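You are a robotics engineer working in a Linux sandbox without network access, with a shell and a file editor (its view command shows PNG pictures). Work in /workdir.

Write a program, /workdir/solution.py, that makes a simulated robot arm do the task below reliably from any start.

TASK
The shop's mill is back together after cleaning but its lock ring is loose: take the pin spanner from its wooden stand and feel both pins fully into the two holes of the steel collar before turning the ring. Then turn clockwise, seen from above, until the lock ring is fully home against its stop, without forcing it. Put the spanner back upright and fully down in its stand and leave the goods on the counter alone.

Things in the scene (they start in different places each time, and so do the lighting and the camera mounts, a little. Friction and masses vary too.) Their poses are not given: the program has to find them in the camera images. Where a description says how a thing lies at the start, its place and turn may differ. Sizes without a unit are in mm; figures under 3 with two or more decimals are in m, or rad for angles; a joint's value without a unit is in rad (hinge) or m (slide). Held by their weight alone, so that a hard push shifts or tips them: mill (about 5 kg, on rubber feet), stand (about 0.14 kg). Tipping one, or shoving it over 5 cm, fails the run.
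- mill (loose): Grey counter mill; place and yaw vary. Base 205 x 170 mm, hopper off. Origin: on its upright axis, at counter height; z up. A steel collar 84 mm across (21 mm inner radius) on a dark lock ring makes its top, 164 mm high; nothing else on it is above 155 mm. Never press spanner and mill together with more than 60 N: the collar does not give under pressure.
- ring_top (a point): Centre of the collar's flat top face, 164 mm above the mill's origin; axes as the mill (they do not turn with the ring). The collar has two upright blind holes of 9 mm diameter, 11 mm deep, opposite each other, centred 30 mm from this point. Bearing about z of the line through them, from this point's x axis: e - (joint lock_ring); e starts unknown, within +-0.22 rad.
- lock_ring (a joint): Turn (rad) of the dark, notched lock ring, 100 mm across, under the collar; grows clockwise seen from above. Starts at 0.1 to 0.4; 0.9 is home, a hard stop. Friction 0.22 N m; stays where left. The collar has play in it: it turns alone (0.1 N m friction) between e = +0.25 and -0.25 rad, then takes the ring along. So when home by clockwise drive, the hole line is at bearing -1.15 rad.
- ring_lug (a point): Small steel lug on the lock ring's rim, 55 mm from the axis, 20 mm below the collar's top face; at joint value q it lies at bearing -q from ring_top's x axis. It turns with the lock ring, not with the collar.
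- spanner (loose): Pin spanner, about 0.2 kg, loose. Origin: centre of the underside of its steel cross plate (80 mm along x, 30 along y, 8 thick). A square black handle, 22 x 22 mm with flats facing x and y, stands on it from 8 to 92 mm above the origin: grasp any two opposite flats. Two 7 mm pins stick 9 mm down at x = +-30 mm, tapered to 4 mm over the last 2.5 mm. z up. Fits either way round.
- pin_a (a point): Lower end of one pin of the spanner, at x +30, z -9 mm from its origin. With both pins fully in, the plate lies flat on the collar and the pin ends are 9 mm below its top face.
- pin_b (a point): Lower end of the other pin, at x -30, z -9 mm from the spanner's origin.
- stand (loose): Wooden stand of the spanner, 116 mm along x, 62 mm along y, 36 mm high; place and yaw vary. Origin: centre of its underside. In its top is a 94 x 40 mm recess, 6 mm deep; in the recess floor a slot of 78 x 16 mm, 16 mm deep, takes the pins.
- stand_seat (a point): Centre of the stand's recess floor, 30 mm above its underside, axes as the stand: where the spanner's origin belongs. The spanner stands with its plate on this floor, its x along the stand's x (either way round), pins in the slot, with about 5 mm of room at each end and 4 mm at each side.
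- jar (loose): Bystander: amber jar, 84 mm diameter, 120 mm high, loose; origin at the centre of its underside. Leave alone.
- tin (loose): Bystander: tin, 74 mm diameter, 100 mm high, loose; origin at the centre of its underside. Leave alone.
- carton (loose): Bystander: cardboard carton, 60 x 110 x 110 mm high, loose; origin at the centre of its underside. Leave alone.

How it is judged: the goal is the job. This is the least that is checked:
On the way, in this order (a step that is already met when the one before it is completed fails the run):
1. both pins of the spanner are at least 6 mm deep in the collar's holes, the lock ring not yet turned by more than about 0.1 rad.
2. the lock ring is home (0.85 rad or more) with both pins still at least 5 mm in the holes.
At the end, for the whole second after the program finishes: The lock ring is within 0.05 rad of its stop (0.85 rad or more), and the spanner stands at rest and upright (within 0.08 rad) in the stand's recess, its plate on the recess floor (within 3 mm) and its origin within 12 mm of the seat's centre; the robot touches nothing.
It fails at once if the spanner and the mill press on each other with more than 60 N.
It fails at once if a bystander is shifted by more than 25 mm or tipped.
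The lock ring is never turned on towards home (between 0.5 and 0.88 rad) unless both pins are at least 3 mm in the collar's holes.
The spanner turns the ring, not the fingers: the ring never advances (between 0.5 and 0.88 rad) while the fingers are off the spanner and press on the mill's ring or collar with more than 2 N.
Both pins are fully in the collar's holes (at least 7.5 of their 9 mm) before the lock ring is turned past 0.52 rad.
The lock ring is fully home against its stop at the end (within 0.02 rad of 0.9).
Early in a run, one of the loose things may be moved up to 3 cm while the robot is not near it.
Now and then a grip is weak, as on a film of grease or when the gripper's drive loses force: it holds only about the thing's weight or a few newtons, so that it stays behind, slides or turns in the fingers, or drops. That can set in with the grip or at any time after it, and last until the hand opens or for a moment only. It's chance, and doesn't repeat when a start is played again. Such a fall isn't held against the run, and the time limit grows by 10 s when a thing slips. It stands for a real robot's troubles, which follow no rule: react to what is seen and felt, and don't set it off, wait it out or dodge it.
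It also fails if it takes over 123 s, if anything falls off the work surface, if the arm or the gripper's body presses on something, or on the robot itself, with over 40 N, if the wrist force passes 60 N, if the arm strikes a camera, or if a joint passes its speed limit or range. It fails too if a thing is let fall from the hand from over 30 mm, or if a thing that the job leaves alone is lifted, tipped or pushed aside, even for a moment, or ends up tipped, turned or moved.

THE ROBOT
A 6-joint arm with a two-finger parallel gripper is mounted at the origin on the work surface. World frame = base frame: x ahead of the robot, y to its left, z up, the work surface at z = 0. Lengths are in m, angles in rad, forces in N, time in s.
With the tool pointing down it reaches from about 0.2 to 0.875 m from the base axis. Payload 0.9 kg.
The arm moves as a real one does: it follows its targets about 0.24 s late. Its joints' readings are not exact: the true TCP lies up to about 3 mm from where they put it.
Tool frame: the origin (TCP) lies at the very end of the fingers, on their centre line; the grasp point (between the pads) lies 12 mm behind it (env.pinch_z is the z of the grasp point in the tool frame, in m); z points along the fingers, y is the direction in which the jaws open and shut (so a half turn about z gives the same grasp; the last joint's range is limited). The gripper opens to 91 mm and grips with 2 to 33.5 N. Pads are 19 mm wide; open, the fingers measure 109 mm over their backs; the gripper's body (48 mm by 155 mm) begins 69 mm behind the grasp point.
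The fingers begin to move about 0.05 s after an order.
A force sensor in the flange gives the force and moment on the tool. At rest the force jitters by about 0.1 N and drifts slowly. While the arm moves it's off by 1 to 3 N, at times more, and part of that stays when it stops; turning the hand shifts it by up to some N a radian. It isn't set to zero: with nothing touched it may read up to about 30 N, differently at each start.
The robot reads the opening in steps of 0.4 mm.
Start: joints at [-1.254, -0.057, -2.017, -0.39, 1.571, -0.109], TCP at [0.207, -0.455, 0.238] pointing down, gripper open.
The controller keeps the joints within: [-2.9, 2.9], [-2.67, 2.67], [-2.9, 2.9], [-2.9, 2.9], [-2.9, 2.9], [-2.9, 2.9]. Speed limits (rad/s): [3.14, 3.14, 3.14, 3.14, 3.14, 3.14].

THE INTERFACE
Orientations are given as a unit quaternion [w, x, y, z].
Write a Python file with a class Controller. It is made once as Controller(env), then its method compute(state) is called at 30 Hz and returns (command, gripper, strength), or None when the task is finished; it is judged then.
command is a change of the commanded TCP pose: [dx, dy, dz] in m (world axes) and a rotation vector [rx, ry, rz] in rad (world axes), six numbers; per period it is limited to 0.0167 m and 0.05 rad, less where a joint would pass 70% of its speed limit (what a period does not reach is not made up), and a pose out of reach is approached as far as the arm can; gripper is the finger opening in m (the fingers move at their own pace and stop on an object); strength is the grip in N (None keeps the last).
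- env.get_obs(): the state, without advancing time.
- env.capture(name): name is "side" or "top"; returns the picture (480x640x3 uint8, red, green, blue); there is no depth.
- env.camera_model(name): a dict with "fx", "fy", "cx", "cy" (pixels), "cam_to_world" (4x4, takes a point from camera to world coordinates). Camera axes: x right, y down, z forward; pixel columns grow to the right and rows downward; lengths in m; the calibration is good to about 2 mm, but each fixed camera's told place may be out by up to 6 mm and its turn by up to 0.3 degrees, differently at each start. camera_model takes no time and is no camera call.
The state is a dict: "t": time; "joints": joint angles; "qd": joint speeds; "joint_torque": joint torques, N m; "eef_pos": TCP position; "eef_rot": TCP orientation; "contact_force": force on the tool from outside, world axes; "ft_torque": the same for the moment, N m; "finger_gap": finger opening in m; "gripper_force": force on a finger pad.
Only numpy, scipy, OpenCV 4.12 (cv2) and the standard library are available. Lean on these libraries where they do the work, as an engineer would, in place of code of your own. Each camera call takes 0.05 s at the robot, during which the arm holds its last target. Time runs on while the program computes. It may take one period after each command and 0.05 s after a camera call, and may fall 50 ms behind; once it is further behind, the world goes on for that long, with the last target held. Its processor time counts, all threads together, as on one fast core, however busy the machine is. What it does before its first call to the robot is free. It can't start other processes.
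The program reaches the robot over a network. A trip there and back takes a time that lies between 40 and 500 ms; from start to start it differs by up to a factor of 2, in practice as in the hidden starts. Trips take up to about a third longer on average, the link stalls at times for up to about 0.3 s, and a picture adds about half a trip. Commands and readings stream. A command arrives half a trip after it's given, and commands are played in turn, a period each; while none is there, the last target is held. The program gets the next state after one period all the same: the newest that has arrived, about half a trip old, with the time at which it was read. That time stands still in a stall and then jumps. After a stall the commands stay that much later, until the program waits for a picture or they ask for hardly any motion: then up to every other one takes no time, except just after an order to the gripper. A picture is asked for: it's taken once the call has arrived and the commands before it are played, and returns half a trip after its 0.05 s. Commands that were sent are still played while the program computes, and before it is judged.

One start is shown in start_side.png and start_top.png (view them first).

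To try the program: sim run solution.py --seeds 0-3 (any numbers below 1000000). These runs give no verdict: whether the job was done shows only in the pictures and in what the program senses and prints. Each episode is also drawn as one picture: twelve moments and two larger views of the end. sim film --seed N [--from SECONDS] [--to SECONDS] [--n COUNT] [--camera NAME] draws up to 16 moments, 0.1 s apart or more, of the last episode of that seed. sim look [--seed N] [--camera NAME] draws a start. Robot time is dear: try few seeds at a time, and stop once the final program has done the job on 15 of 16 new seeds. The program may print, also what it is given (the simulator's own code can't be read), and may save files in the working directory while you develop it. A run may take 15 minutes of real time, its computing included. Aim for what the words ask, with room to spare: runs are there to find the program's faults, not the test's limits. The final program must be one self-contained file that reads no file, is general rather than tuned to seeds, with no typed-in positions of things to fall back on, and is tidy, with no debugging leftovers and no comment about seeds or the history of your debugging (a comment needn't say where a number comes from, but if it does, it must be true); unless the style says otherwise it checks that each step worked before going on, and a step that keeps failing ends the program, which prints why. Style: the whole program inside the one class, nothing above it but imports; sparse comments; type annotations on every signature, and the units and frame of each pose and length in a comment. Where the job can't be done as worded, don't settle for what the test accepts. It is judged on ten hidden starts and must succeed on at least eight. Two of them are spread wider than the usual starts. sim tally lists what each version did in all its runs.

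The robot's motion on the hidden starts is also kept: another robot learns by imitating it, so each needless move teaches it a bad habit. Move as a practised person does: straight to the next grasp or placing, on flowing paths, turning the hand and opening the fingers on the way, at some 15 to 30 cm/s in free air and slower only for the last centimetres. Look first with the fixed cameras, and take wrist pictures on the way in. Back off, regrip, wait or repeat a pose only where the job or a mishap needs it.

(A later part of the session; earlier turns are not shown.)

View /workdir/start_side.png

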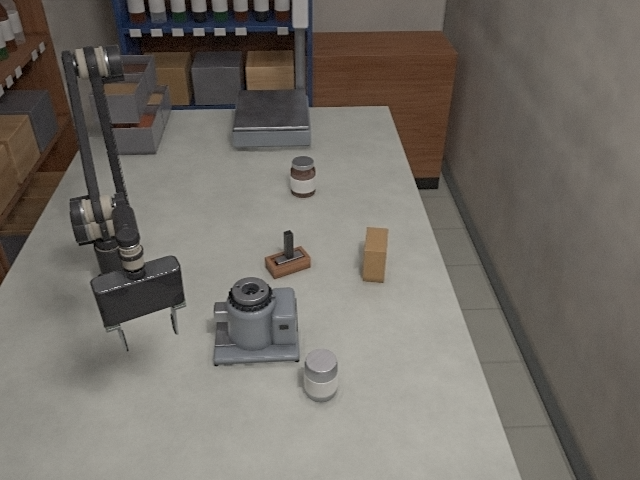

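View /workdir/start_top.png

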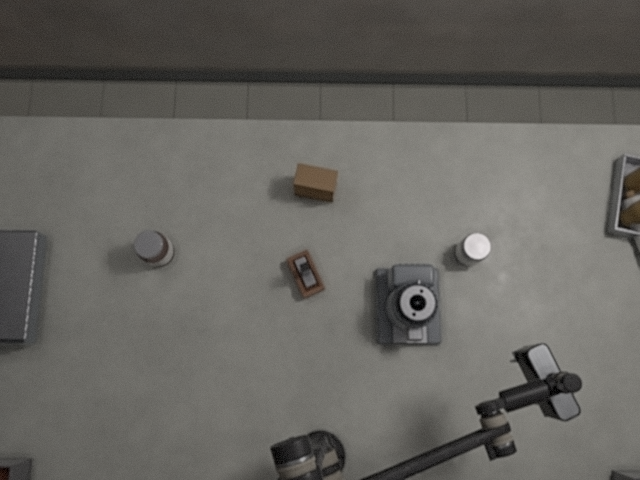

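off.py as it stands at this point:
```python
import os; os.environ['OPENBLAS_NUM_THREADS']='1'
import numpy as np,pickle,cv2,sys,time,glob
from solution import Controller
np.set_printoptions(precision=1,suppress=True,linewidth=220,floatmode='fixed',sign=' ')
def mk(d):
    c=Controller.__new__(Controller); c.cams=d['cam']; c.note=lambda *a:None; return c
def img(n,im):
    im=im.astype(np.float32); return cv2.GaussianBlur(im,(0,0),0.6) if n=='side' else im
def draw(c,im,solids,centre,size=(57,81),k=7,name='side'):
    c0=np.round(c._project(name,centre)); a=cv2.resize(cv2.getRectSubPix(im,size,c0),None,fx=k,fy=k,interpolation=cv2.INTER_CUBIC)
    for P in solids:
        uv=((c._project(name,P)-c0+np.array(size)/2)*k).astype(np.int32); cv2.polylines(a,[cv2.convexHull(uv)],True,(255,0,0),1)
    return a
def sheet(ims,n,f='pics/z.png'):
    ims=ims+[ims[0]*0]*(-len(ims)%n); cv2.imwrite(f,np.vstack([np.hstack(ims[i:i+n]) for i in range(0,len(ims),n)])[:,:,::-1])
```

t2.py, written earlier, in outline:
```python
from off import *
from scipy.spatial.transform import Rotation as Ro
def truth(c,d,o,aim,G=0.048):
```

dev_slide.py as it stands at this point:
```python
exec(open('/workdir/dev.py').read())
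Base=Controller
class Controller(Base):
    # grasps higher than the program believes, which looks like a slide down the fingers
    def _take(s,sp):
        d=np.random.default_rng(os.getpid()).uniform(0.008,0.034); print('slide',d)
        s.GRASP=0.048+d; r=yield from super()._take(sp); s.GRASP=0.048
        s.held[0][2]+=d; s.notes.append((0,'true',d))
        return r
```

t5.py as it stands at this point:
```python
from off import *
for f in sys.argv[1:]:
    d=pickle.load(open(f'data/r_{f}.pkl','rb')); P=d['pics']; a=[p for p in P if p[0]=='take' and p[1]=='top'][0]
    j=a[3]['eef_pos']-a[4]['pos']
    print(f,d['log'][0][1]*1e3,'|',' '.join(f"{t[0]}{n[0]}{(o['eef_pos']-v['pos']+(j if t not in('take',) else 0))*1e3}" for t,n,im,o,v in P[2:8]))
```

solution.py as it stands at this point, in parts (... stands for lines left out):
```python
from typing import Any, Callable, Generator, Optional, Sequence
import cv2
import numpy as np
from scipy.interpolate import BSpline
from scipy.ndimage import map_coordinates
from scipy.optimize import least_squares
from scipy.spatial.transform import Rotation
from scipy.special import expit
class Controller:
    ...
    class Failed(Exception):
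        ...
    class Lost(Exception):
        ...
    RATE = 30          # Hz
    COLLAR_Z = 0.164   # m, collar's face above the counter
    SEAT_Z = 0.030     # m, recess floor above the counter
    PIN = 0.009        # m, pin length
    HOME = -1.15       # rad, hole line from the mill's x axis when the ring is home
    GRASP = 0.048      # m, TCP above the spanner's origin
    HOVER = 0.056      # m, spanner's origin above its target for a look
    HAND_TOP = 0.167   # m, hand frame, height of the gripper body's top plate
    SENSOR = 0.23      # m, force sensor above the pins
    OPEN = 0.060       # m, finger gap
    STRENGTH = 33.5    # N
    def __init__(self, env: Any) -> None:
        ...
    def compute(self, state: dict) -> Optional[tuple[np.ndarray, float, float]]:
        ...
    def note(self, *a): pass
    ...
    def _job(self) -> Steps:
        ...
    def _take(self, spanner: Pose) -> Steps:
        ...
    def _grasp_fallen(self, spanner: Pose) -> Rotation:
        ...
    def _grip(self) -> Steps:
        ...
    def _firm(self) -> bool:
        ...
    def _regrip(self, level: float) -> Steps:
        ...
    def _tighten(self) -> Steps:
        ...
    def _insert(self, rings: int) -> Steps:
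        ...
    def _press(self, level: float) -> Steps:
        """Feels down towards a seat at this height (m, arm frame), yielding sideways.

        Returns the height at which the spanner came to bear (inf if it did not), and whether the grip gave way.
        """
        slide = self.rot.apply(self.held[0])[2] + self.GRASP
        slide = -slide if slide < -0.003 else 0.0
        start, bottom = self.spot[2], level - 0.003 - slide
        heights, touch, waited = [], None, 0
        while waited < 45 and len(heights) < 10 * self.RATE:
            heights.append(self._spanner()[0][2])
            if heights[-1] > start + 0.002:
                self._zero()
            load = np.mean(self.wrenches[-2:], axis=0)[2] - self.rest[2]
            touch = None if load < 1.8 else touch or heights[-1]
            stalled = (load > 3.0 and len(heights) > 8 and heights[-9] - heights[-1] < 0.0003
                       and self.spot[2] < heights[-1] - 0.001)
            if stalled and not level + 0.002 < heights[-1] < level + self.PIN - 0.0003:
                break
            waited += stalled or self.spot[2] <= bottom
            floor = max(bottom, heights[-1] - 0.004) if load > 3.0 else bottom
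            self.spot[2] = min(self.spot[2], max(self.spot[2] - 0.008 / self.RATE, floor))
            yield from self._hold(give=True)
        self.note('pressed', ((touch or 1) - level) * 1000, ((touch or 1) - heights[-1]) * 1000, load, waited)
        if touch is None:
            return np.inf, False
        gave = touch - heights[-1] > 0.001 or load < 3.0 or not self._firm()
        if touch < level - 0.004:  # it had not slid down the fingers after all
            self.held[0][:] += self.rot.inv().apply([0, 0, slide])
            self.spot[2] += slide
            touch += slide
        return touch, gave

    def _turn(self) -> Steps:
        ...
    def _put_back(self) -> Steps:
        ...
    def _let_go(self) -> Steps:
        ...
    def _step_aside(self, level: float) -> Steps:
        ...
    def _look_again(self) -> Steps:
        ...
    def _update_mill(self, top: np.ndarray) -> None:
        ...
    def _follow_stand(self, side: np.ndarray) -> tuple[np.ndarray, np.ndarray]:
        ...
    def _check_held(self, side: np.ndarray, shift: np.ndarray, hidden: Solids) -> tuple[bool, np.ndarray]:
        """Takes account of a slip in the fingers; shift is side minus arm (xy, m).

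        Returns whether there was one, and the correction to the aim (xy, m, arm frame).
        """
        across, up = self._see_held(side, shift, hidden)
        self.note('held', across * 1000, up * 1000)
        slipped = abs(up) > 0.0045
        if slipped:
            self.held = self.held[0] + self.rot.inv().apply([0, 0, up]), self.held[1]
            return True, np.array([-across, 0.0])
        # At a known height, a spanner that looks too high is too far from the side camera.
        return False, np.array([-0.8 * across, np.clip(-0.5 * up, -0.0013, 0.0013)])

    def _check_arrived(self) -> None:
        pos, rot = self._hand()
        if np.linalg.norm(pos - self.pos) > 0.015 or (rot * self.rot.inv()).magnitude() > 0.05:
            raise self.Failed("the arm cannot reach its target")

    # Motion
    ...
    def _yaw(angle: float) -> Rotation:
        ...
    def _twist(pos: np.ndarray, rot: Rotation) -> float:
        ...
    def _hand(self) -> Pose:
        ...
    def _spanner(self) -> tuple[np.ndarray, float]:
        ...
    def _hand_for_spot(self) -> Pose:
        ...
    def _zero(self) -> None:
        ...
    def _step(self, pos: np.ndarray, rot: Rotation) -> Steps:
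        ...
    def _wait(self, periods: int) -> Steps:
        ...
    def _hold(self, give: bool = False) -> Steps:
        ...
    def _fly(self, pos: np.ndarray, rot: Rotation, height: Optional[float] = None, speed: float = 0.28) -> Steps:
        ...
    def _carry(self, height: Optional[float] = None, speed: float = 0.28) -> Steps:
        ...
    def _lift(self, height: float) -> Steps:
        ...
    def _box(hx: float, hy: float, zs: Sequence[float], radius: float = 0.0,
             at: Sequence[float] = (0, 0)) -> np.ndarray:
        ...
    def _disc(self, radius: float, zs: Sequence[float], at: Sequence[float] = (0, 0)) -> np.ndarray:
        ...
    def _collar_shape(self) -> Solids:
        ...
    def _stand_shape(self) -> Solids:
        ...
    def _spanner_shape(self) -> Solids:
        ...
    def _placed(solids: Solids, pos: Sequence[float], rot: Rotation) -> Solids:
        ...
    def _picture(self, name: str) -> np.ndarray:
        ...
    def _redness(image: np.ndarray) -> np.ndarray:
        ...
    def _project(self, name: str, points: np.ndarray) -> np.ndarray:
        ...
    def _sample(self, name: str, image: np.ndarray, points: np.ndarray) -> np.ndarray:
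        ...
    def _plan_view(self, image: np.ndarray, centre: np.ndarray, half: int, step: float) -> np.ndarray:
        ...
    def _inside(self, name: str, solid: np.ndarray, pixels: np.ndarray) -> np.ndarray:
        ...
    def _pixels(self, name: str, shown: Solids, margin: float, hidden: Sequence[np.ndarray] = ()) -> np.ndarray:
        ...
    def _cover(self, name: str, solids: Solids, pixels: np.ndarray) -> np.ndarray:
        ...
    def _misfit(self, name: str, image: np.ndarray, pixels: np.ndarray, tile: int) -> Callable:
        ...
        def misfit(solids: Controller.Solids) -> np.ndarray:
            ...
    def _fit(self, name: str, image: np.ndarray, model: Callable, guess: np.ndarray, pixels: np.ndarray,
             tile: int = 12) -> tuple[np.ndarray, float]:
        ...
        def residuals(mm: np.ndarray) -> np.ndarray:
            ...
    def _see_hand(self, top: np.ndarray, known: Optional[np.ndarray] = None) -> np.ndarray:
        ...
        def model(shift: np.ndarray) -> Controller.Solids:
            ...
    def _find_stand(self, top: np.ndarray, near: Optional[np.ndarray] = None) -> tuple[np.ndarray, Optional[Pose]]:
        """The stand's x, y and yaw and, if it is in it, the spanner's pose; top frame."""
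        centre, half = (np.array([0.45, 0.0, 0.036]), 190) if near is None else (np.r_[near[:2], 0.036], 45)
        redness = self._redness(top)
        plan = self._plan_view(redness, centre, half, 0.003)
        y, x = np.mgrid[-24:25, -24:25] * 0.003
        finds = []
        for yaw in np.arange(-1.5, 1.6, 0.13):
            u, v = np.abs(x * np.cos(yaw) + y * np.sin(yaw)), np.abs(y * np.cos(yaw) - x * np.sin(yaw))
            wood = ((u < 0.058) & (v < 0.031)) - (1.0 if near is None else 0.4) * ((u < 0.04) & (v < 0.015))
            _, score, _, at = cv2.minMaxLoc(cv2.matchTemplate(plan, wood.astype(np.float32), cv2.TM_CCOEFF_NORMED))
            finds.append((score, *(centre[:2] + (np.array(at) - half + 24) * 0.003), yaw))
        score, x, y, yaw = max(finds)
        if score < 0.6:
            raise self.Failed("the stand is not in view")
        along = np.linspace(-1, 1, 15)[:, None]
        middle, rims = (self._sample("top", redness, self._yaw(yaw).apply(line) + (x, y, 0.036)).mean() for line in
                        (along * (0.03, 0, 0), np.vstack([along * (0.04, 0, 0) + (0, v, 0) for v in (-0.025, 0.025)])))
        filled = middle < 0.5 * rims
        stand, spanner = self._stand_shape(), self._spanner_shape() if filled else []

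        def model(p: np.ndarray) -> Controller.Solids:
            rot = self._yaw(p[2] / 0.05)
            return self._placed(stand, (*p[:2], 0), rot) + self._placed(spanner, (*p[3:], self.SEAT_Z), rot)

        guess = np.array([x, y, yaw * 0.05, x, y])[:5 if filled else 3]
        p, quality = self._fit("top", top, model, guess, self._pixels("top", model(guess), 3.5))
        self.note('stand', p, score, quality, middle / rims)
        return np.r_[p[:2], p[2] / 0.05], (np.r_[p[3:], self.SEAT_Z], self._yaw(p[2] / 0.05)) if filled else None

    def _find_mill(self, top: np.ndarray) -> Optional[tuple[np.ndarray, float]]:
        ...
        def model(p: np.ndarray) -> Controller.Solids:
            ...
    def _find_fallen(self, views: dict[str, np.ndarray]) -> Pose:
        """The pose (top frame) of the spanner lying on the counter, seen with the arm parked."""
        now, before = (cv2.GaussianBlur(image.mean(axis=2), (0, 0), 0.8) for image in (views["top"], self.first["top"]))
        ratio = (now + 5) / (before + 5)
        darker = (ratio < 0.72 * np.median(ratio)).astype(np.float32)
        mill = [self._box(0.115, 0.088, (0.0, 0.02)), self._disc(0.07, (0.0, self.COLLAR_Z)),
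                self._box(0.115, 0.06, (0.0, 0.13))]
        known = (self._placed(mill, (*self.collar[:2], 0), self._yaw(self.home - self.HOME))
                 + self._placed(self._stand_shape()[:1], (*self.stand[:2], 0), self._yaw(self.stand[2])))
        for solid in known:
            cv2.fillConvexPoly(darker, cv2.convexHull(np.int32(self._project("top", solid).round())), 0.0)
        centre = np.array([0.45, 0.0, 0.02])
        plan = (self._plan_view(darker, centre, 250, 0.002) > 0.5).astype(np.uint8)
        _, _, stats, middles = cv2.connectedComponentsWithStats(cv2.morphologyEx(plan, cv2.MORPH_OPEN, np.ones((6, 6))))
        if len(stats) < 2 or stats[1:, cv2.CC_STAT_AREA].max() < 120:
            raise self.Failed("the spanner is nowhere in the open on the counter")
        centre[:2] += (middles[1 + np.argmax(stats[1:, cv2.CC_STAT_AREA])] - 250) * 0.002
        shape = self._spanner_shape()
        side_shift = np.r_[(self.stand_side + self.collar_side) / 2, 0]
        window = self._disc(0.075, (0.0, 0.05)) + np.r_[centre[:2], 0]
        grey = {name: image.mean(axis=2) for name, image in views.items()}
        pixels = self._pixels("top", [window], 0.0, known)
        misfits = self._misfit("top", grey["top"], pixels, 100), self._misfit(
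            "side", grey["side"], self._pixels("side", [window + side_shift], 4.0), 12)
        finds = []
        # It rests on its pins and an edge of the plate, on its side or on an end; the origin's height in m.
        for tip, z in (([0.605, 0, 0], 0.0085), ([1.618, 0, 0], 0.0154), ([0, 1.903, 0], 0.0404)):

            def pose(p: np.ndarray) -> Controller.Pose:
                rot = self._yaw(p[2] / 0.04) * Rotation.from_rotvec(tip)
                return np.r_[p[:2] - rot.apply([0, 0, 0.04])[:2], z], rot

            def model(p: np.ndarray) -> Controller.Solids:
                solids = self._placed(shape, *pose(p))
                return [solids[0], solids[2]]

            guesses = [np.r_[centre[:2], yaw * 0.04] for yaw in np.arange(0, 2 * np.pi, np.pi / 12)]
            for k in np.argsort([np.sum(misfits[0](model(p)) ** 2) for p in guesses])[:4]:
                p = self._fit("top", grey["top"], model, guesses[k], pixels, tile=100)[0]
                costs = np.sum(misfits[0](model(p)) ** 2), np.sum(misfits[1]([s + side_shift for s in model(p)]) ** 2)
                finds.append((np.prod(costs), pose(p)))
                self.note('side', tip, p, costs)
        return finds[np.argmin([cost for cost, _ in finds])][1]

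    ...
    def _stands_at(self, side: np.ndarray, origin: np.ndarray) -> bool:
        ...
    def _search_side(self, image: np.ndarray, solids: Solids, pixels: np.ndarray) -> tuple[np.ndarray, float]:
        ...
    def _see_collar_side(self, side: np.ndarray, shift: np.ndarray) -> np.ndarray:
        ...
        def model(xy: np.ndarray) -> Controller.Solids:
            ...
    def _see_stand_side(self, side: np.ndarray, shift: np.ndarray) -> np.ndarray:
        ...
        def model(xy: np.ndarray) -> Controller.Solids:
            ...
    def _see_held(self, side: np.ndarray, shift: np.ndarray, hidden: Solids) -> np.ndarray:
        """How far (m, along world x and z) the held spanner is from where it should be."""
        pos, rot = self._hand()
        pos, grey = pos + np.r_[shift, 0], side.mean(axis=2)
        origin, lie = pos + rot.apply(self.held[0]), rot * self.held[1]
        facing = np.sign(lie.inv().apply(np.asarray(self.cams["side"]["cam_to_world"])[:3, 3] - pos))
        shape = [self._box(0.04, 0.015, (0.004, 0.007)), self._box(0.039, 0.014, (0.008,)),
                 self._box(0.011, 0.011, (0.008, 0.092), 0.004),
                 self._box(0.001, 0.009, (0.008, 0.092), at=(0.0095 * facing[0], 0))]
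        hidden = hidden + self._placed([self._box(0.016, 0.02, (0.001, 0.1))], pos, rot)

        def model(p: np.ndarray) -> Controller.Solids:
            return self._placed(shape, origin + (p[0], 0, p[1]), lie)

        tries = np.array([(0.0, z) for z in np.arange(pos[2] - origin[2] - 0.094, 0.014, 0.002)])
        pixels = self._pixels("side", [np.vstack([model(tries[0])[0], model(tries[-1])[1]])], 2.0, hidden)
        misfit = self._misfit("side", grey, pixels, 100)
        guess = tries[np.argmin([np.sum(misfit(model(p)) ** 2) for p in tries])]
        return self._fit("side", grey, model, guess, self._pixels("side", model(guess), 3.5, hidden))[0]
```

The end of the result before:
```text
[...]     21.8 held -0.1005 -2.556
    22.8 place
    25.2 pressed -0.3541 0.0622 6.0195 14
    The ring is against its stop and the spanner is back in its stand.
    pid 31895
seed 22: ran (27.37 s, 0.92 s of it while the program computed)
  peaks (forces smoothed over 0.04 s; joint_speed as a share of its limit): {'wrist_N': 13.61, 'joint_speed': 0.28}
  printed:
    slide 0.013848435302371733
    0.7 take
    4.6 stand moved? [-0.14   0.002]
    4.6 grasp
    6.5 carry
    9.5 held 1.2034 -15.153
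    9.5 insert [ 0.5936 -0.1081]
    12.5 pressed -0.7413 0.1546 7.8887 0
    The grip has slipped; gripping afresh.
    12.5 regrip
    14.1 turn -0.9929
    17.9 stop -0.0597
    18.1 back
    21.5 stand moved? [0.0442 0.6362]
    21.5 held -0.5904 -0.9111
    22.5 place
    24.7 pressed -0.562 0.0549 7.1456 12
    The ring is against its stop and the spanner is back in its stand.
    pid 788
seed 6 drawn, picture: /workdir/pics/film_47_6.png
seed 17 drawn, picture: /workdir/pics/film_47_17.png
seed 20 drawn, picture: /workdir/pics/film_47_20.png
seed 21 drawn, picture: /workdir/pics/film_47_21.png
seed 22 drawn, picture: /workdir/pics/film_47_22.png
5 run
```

```bash
cd /workdir; cat > t6.py <<'E'
from off import *
from scipy.spatial.transform import Rotation as Ro
for f in sorted(glob.glob('data/r_*.pkl')):
    d=pickle.load(open(f,'rb')); c=mk(d); P=d['pics']
    true=[n[2] for n in d['notes'] if n[1]=='true']; true=-true[0] if true else 0
    seenT=set()
    for t,n,im,o,v in P:
        if n!='side' or t not in('carry','back') or t in seenT or 'stand_side' not in v: continue
        seenT.add(t); c.state=o; S=img(n,im); c.collar=v['collar']; c.stand=v['stand']
        if t=='carry':
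            seen=c._see_collar_side(S,v['collar_side']); hid=c._placed(c._collar_shape()[1:2],(*(c.collar[:2]+seen),0),c._yaw(0)); sh=v['shift']+seen
        else:
            seen=c._see_stand_side(S,v['stand_side']); hid=c._placed(c._stand_shape()[:1],(*(c.stand[:2]+seen),0),c._yaw(c.stand[2])); sh=v['stand_shift']+seen; true=0
        pos,rot=c._hand(); pos=pos+np.r_[sh,0]; grey=S.mean(2); origin=pos+rot.apply([0,0,-.048])
        facing=np.sign(rot.inv().apply(np.asarray(c.cams['side']['cam_to_world'])[:3,3]-pos))
        shape=[c._box(0.04,0.015,(0.004,0.007)),c._box(0.039,0.014,(0.008,)),c._box(0.011,0.011,(0.008,0.092),0.004),c._box(0.001,0.009,(0.008,0.092),at=(0.0095*facing[0],0))]
        hid=hid+c._placed([c._box(0.016,0.02,(0.001,0.1))],pos,rot)
        m=lambda z:c._placed(shape,origin+(0,0,z),rot); Z=np.arange(-.046,.014,.002)
        px=c._pixels('side',[np.vstack([m(Z[0])[0],m(Z[-1])[1]])],2.0,hid); out=[]
        for tile in(100,12,7):
            mf=c._misfit('side',grey,px,tile); e=np.array([np.sum(mf(m(z))**2) for z in Z]); out.append(e)
        val=grey[px[:,1],px[:,0]]; B=img('side',P[1][2]).mean(2)[px[:,1],px[:,0]]; e=[]
        for z in Z:
            A=c._cover('side',m(z),px); A=np.c_[A,A[:,-1]*B]; r=val-A@np.linalg.lstsq(A,val,rcond=None)[0]; e.append(np.sum(np.sqrt(1+(r/5)**2)))
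        out.append(np.array(e)); e=[]
        for z in Z:
            p=c._pixels('side',m(z),2.5,hid); A=c._cover('side',m(z),p); val=grey[p[:,1],p[:,0]]; r=val-A@np.linalg.lstsq(A,val,rcond=None)[0]; e.append(r.var()/val.var())
        out.append(np.array(e))
        print(f[7:-4],t,'%.0f'%(true*1e3),' | '.join('%5.0f %.2f'%((Z[e.argmin()]-true)*1e3,e[abs(Z-true)>.008].min()/e[abs(Z-true)<.004].min()) for e in out))
E
python3 t6.py
```

```text
20917 carry 0     2 1.67 |     0 2.13 |     2 1.80 |     0 1.26 |     0 1.63
20917 back 0     0 4.32 |     0 3.54 |     2 4.43 |     0 1.80 |     0 4.61
20919 carry 0     2 3.87 |     2 3.17 |     2 3.37 |     2 2.13 |     2 3.69
20919 back 0     4 1.19 |     2 1.57 |     4 1.87 |     2 1.20 |     8 0.86
20922 carry 0     2 1.68 |     2 2.42 |     0 2.19 |     2 1.14 |     2 2.04
20922 back 0     2 1.32 |     0 1.49 |     2 1.59 |     2 1.13 |     0 1.77
20923 carry 0    -2 4.86 |    -2 3.91 |    -2 3.67 |    -2 1.94 |    -2 3.70
20923 back 0     4 1.82 |     4 1.27 |     4 1.82 |     2 1.40 |     4 1.91
22016 carry 0     0 5.05 |     0 6.32 |     0 6.26 |     0 2.32 |     0 6.46
22016 back 0     2 3.96 |     2 6.03 |     2 3.50 |     2 1.66 |     2 3.59
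22019 carry 0    -2 4.04 |    -2 8.88 |    -2 8.29 |    -2 1.82 |    -2 5.14
22019 back 0    -6 1.85 |    -6 2.26 |    -6 2.32 |    -6 1.31 |    -6 1.91
26473 carry 0     2 1.77 |     2 2.09 |     2 1.80 |     0 1.26 |     0 1.73
26473 back 0     0 3.85 |     0 4.10 |     0 4.35 |     0 1.83 |     0 3.88
26474 carry 0     2 4.30 |     2 3.55 |     2 3.77 |     2 2.18 |     2 4.14
26474 back 0     0 1.65 |     0 2.32 |     0 3.04 |    -2 1.43 |     6 0.97
26475 carry 0     0 3.29 |     0 4.74 |     0 5.34 |     0 1.64 |     0 4.39
26475 back 0     2 1.86 |     2 2.30 |     2 1.97 |     2 1.23 |     2 2.07
26477 carry 0   -40 0.94 |    -2 1.83 |     0 3.28 |     0 1.52 |     0 1.44
26477 back 0    -2 1.82 |    -2 2.50 |    -2 2.83 |    -2 1.41 |    -2 1.91
27572 carry 0     2 1.89 |     2 1.74 |     2 1.49 |     2 1.31 |     2 1.24
27572 back 0     0 3.62 |     0 3.71 |     0 4.02 |     0 2.05 |     0 3.14
27575 carry 0    -2 3.64 |    -2 4.95 |    -2 3.46 |     0 1.73 |    -2 3.01
27575 back 0     2 1.21 |     2 1.29 |     2 1.80 |     0 1.17 |     2 1.31
31889 carry -21   -23 0.99 |     1 2.12 |     1 3.20 |     1 1.44 |     5 1.07
31892 carry -10     0 1.55 |     0 1.68 |     0 1.52 |     0 1.34 |    -2 2.04
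31892 back 0     0 4.13 |    -2 6.56 |     0 5.93 |     0 1.85 |     0 5.17
31894 carry -21    -1 1.80 |     1 2.03 |     1 1.99 |    -1 1.37 |    -1 1.49
31894 back 0    -2 6.33 |    -2 5.37 |    -2 5.56 |    -2 2.00 |    -2 5.08
31895 carry -19     1 1.60 |    -1 1.65 |    -1 1.57 |    -1 1.28 |    -1 1.03
31895 back 0    -6 1.22 |    -2 2.13 |    -2 2.49 |    -6 1.17 |    -6 1.20
788 carry -14    -2 2.59 |    -2 2.20 |    -2 1.77 |    -2 1.45 |    -2 2.46
788 back 0     0 8.54 |     0 11.46 |     0 13.80 |     0 2.40 |     0 7.68
```

```bash
cd /workdir; python3 - <<'E'
s=open('solution.py').read()
def rep(a,b,n=1):
    global s
    assert s.count(a)>=1,a
    s=s.replace(a,b)
rep('misfit = self._misfit("side", grey, pixels, 100)\n        guess','misfit = self._misfit("side", grey, pixels, 7)\n        guess')
rep('''        if touch < level - 0.004:  # it had not slid down the fingers after all
            self.held[0][:] += self.rot.inv().apply([0, 0, slide])
            self.spot[2] += slide
            touch += slide
''','''        if touch < level - 0.004:  # it has slid less than the picture suggested
            less = slide if abs(touch + slide - level - self.PIN) < 0.002 else level - touch
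            self.held[0][:] += self.rot.inv().apply([0, 0, less])
            self.spot[2] += less
            return touch + less, True
''')
open('solution.py','w').write(s)
E
cat > t7.py <<'E'
from off import *
from t2 import truth,Ro
R=[]
for f in sorted(glob.glob('data/r_*.pkl')):
    d=pickle.load(open(f,'rb')); c=mk(d); P=d['pics']
    if any(n[1]=='true' for n in d['notes']) or f[7:-4] in('11380','11382','11388'): continue
    t,n,im,o,v=[p for p in P if p[0]=='carry' and p[1]=='side'][0]
    tt=[p for p in P if p[0]=='carry' and p[1]=='top'][0]; c.state=tt[3]; shift=c._see_hand(img('top',tt[2]),v['shift'])
    c.held=(np.array([0,0,-.048]),Ro.identity()); c.collar=v['collar']; S=img(n,im)
    r=truth(c,d,o,v['collar'][:2]-shift)
    if r is None: continue
    c.state=o; F=c._fit; row=[*r[2],*r[0],r[1]]
    for t1,t2 in((12,12),(12,7),(7,7),(30,12)):
        c._fit=lambda *a,**k:F(*a,tile=t1); seen=c._see_collar_side(S,v.get('collar_side',v.get('side_shift')))
        hid=c._placed(c._collar_shape()[1:2],(*(c.collar[:2]+seen),0),c._yaw(0))
        c._fit=lambda *a,**k:F(*a,tile=t2); row+=list(c._see_held(S,shift+seen,hid))
    R.append(row); print(f[7:-4],np.array(row)*1e3)
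R=np.array(R)*1e3; np.set_printoptions(precision=2)
print('mean',R.mean(0),'\nsd',R.std(0))
for k in range(5,13):
    y=R[:,(k-5)%2]; p=np.polyfit(R[:,k],y,1); print(k,p,(y-np.polyval(p,R[:,k])).std().round(2))
E
python3 t7.py
```

```text
14769 [-1.6  1.0 -1.1  0.7  0.5  1.0 -2.0  1.2 -2.2  1.1 -1.9  0.8 -1.1]
14770 [-2.4  0.4  0.3  0.2  2.8  3.3  0.6  3.7  1.9  3.8  1.9  2.4  1.7]
14775 [-0.2  1.3  1.1  0.9  1.4 -0.1 -2.2  0.2 -2.2  0.2 -2.2 -0.1 -2.2]
16176 [-0.4  0.4  0.8 -0.7  1.6  1.6 -1.3  1.4 -1.2  1.2 -1.1  1.5 -0.9]
16464 [-3.4  0.9 -0.0 -0.8  3.8  3.4  0.9  3.3  1.3  3.5  1.2  3.6  0.9]
20917 [-1.6  1.8 -0.5  1.0  1.3  0.8  0.9  1.9  0.9  2.0  1.4  1.1  1.5]
20919 [ 0.6 -2.2 -1.3 -0.9 -2.2 -0.1  1.7 -0.1  1.4 -0.1  1.4 -0.1  1.6]
20922 [-1.2  0.1 -1.5  0.2 -0.3  1.6  1.4  1.3 -0.6  1.4 -0.7  1.7  1.2]
20923 [-1.2  1.1  0.1  1.1  1.3 -0.5 -2.1 -0.5 -2.2 -0.1 -2.2  0.1 -2.2]
22016 [-1.3 -0.5  0.3 -1.5  1.8  0.6 -0.8  0.6 -0.6  0.9 -0.6  0.9 -1.4]
22019 [ 0.5  1.5  0.7  1.3  0.3 -0.2 -2.0 -0.0 -1.9 -0.0 -2.2 -0.2 -1.8]
26473 [-1.5  2.3 -0.5  1.6  1.2  1.0  0.8  2.1  0.7  2.2  1.3  1.3  1.5]
26474 [ 0.3 -2.4 -1.4 -1.2 -2.1  0.5  1.5  0.6  1.1  0.6  1.1  0.5  1.4]
26475 [-1.5  1.8  0.1  0.6  2.1  0.8  0.2  0.8  0.4  0.9  0.1  1.0  0.4]
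26477 [-0.2  0.0  0.1 -0.2  0.3  0.0 -1.0  0.0 -0.7  0.2 -1.1  0.1 -1.3]
27572 [-0.4  1.0  0.5 -0.2  1.5  1.3  0.6  2.0 -0.0  1.8 -0.0  1.3  0.9]
27575 [-1.1  1.2 -0.1  0.2  1.3  1.3 -1.6  1.7 -1.6  1.7 -1.6  1.5 -1.5]
mean [-0.97  0.58 -0.14  0.15  0.98  0.95 -0.25  1.19 -0.32  1.25 -0.30  1.02 -0.07] 
sd [ 1.03  1.26  0.77  0.90  1.47  1.07  1.38  1.14  1.37  1.13  1.43  0.95  1.46]
5 [-0.72 -0.28] 0.68
6 [-0.35  0.49] 1.16
7 [-0.67 -0.18] 0.69
8 [-0.29  0.49] 1.19
9 [-0.71 -0.07] 0.63
10 [-0.22  0.51] 1.21
11 [-0.89 -0.06] 0.59
12 [-0.20  0.56] 1.22
```

```bash
cd /workdir; python3 - <<'E'
s=open('solution.py').read()
def rep(a,b,n=1):
    global s
    assert s.count(a)>=1,a
    s=s.replace(a,b)
i=s.index("        slipped = abs(up) > 0.0045"); j=s.index("    def _check_arrived")
s=s[:i]+'''        slipped = abs(up) > 0.0045
        if slipped:
            self.held[0][:] += self.rot.inv().apply([0, 0, up])
        # Least-squares blend with the top camera's aim, which is least sure along the pads (variances in mm2).
        # At a known height, a spanner that looks too high is too far from the side camera.
        pads = self.rot.apply([1, 0, 0])[:2]
        doubt = (6.0 if slipped else 1.5) * np.outer(pads, pads) + 0.7 * np.eye(2)
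        sight = np.diag([1.0, 0.0 if slipped else 0.7])
        gain = doubt @ sight @ np.linalg.inv(sight @ doubt @ sight + np.diag([0.3, 1.8]))
        return slipped, -gain @ (across, up)

'''+s[j:]
rep('''        return np.r_[p[:2], p[2] / 0.05], (np.r_[p[3:], self.SEAT_Z], self._yaw(p[2] / 0.05)) if filled else None
''','''        pose = np.r_[p[:2], p[2] / 0.05]
        # The spanner reads 1 mm low in x.
        return pose, (np.r_[p[3] + 0.001, p[4], self.SEAT_Z], self._yaw(pose[2])) if filled else None
''')
open('solution.py','w').write(s)
E
cat > dev_drop.py <<'E'
exec(open('/workdir/dev.py').read())
Base=Controller
class Controller(Base):
    # lets go once in mid-carry, to exercise the recovery
    armed=True; k=0
    def compute(s,st):
        r=super().compute(st)
        if r is None: return r
        if s.armed and s.tag=='carry':
            u=np.linalg.norm(s.pos[:2]-s.stand[:2]); 
            if u>0.085: s.armed=False; s.k=9; print('DROP')
        if s.k>0: s.k-=1; return r[0],0.035,r[2]
        return r
E
sim run dev_drop.py --seeds 4,9,13,23
```

```text
seed 4: ran (56.15 s, 3.79 s of it while the program computed)
  peaks (forces smoothed over 0.04 s; joint_speed as a share of its limit): {'wrist_N': 10.61, 'joint_speed': 0.38}
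  printed:
    0.7 take
    4.3 stand moved? [-0.1848  0.0133]
    4.3 grasp
    6.8 carry
    DROP
    The spanner is out of the fingers; looking for it.
    8.9 look
    9.3 stands 161.7587 163.4238 160.7506
    13.4 stands 124.2319 156.091 153.996
    13.4 take
    18.3 grasp
    19.8 back
    24.0 stand moved? [ 0.0501 -0.3302]
    24.0 held -0.2054 -0.4367
    25.0 place
    27.3 pressed 0.4647 0.345 7.7483 14
    28.4 look
    31.8 stands 152.3201 63.1062 144.1816
    31.8 take
    35.4 stand moved? [-0.2088 -0.0742]
    35.4 grasp
    37.0 carry
    41.1 held 0.0763 -0.2954
    41.1 insert [0.543  0.2215]
    44.0 pressed 0.576 0.1937 6.6754 8
    44.0 turn -1.543
    46.5 stop -0.0308
    46.7 back
    50.5 stand moved? [0.0208 0.306 ]
    50.5 held -0.0039 2.1953
    51.4 place
    53.6 pressed -0.0035 0.0501 9.1539 10
    The ring is against its stop and the spanner is back in its stand.
    pid 3934
seed 9: ran (63.38 s, 2.45 s of it while the program computed)
  peaks (forces smoothed over 0.04 s; joint_speed as a share of its limit): {'wrist_N': 10.89, 'joint_speed': 0.35}
  printed:
    0.9 take
    5.9 stand moved? [ 0.2223 -0.3259]
    5.9 grasp
    7.9 carry
    DROP
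    The spanner is out of the fingers; looking for it.
    10.1 look
    10.7 stands 125.8846 100.7004 98.7551
    14.4 stands 168.6036 167.6869 167.8128
    14.4 take
    19.4 grasp
    20.9 back
    25.3 stand moved? [ 0.121  -2.9026]
    25.3 held 2.1576 -12.0889
    26.3 place
    28.7 pressed -0.3013 0.136 4.8917 0
    29.9 look
    35.2 stands 127.3384 66.9379 107.4994
    35.2 take
    40.2 stand moved? [0.2311 0.7874]
    40.2 grasp
    42.1 carry
    46.4 held -1.023 -0.5529
    46.4 insert [ 0.4229 -0.2376]
    49.6 pressed 0.3842 0.1212 7.6621 15
    49.6 turn -0.8965
    52.9 stop -0.0672
    53.1 back
    57.1 stand moved? [-0.3373  3.3465]
    57.1 held 2.6003 -3.0026
    57.9 place
    60.6 pressed 0.9362 1.1519 9.0054 22
    The ring is against its stop and the spanner is back in its stand.
    pid 3936
seed 13: ran (68.78 s, 3.42 s of it while the program computed)
  peaks (forces smoothed over 0.04 s; joint_speed as a share of its limit): {'wrist_N': 11.6, 'joint_speed': 0.39}
  printed:
    0.7 take
    5.7 stand moved? [ 0.0169 -0.0918]
    5.7 grasp
    7.8 carry
    DROP
    The spanner is out of the fingers; looking for it.
    9.9 look
    10.3 stands 92.7671 78.555 163.6361
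    10.3 take
    13.2 stand moved? [-0.1666  2.4216]
    13.2 grasp
    The spanner is out of the fingers; looking for it.
    15.1 look
    15.5 stands 81.9756 122.2578 165.1341
    20.8 stands 163.0859 161.6339 163.1202
    20.8 take
    25.7 grasp
    27.1 back
    31.4 stand moved? [ 0.2963 -2.8215]
    31.4 held -0.6306 -10.4446
    32.2 place
    34.3 pressed 0.6455 0.169 6.2815 0
    35.3 look
    40.6 stands 89.3484 45.8499 166.7938
    40.6 take
    45.5 stand moved? [ 0.1104 -0.1918]
    45.5 grasp
    47.6 carry
    52.0 held -1.0633 1.1933
    52.0 insert [ 0.4647 -0.2901]
    55.0 pressed 0.44 0.0922 6.8788 9
    55.0 turn -1.3605
    58.5 stop -0.0631
    58.7 back
    62.9 stand moved? [-0.1747  1.7977]
    62.9 held -2.2421 0.5242
    63.8 place
    66.2 pressed 0.0238 0.0352 6.8262 15
    The ring is against its stop and the spanner is back in its stand.
    pid 3935
seed 23: stopped at 18.17 s: the force at the wrist passed 60 N (18.17 s, 1.92 s of it while the program computed)
  peaks (forces smoothed over 0.04 s; joint_speed as a share of its limit): {'wrist_N': 60.28, 'joint_speed': 0.47}
  printed:
    0.7 take
    4.5 stand moved? [0.016  0.0701]
    4.5 grasp
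    6.5 carry
    DROP
    The spanner is out of the fingers; looking for it.
    8.7 look
    9.3 stands 123.068 108.2491 44.9032
    13.5 stands 105.6491 141.8279 140.3844
    13.5 take
seed 4 drawn, picture: /workdir/pics/film_51_4.png
seed 9 drawn, picture: /workdir/pics/film_51_9.png
seed 13 drawn, picture: /workdir/pics/film_51_13.png
seed 23 drawn, picture: /workdir/pics/film_51_23.png
4 run
```

View /workdir/pics/film_51_23.png

```bash
cd /workdir; cat > t8.py <<'E'
from off import *
ims=[]
for f in sys.argv[1:]:
    d=pickle.load(open(f'data/r_{f}.pkl','rb')); c=mk(d); P=d['pics']
    i=[k for k,p in enumerate(P) if p[0]=='look' and p[1]=='top'][0]; v=P[i+1][4]
    for k in('collar','stand','stand_side','collar_side','home'): setattr(c,k,v[k])
    c.first={'top':img('top',P[0][2]),'side':img('side',P[1][2])}; N=[]; c.note=lambda *a:N.append(a); t0=time.time()
    pose=c._find_fallen({'top':img('top',P[i][2]),'side':img('side',P[i+1][2])})
    print(f,pose[0]*1e3,pose[1].as_matrix()[:,2]*10,time.time()-t0,[(n[1][:2],round(n[2][2]/.04,1),int(n[3][0]/1e3),int(n[3][1]/1e3)) for n in N])
    L=c._placed(c._spanner_shape(),*pose); ss=np.r_[(c.stand_side+c.collar_side)/2,0]
    ims+=[draw(c,P[i][2],[L[0],L[2]],pose[0],(90,90),4,'top'),draw(c,P[i+1][2],[L[0]+ss,L[2]+ss],pose[0],(90,90),4)]
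    for tag in('grasp','back'):
        p=[p for p in P[i:] if p[1]=='side' and p[0]==tag.replace('grasp','take')]
        ims.append(draw(c,p[0][2],[],p[0][3]['eef_pos']-(0,0,.03),(90,90),4) if p else ims[-1]*0)
sheet(ims,4)
E
python3 t8.py 3934 3936 3935
```

View /workdir/pics/z.png

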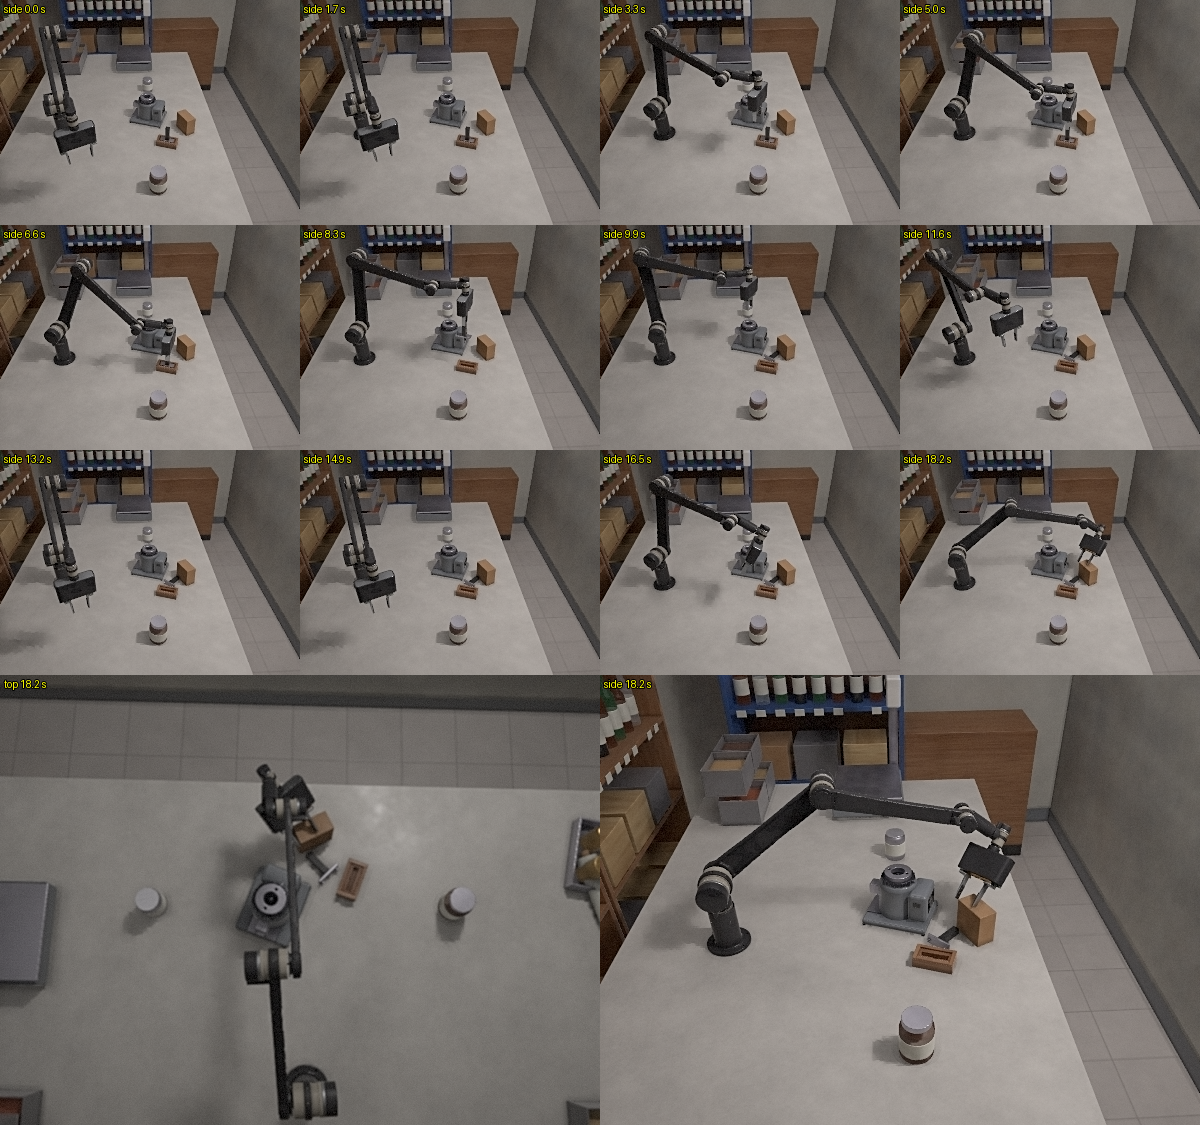

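```text
3934 [ 498.2 -120.4   15.4] [-0.7 10.0 -0.5] 0.7299447059631348 [([0.605, 0], np.float64(3.4), 755, 448), ([0.605, 0], np.float64(6.1), 680, 534), ([0.605, 0], np.float64(3.4), 755, 449), ([0.605, 0], np.float64(6.1), 681, 534), ([1.618, 0], np.float64(3.2), 380, 149), ([1.618, 0], np.float64(3.2), 380, 149), ([1.618, 0], np.float64(0.1), 504, 388), ([1.618, 0], np.float64(0.1), 504, 388), ([0, 1.903], np.float64(1.6), 426, 336), ([0, 1.903], np.float64(1.6), 426, 336), ([0, 1.903], np.float64(4.8), 497, 501), ([0, 1.903], np.float64(4.8), 497, 501)]
3936 [ 545.6  131.3   15.4] [ 4.5 -8.9 -0.5] 0.6765651702880859 [([0.605, 0], np.float64(0.3), 523, 965), ([0.605, 0], np.float64(0.3), 523, 964), ([0.605, 0], np.float64(0.3), 523, 966), ([0.605, 0], np.float64(6.6), 525, 965), ([1.618, 0], np.float64(0.5), 387, 609), ([1.618, 0], np.float64(0.5), 387, 609), ([1.618, 0], np.float64(0.5), 387, 610), ([1.618, 0], np.float64(3.6), 642, 964), ([0, 1.903], np.float64(5.2), 564, 922), ([0, 1.903], np.float64(5.2), 564, 922), ([0, 1.903], np.float64(1.9), 622, 1197), ([0, 1.903], np.float64(5.2), 563, 921)]
3935 [ 514.8  143.9   15.4] [-2.4 -9.7 -0.5] 0.49342966079711914 [([0.605, 0], np.float64(5.9), 541, 1169), ([0.605, 0], np.float64(5.9), 540, 1171), ([0.605, 0], np.float64(5.9), 541, 1169), ([0.605, 0], np.float64(4.1), 592, 1346), ([1.618, 0], np.float64(6.0), 244, 879), ([1.618, 0], np.float64(-0.2), 244, 879), ([1.618, 0], np.float64(6.0), 244, 879), ([1.618, 0], np.float64(2.9), 495, 1285), ([0, 1.903], np.float64(4.5), 353, 1151), ([0, 1.903], np.float64(4.5), 353, 1151), ([0, 1.903], np.float64(1.3), 472, 1210), ([0, 1.903], np.float64(4.5), 353, 1152)]
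```

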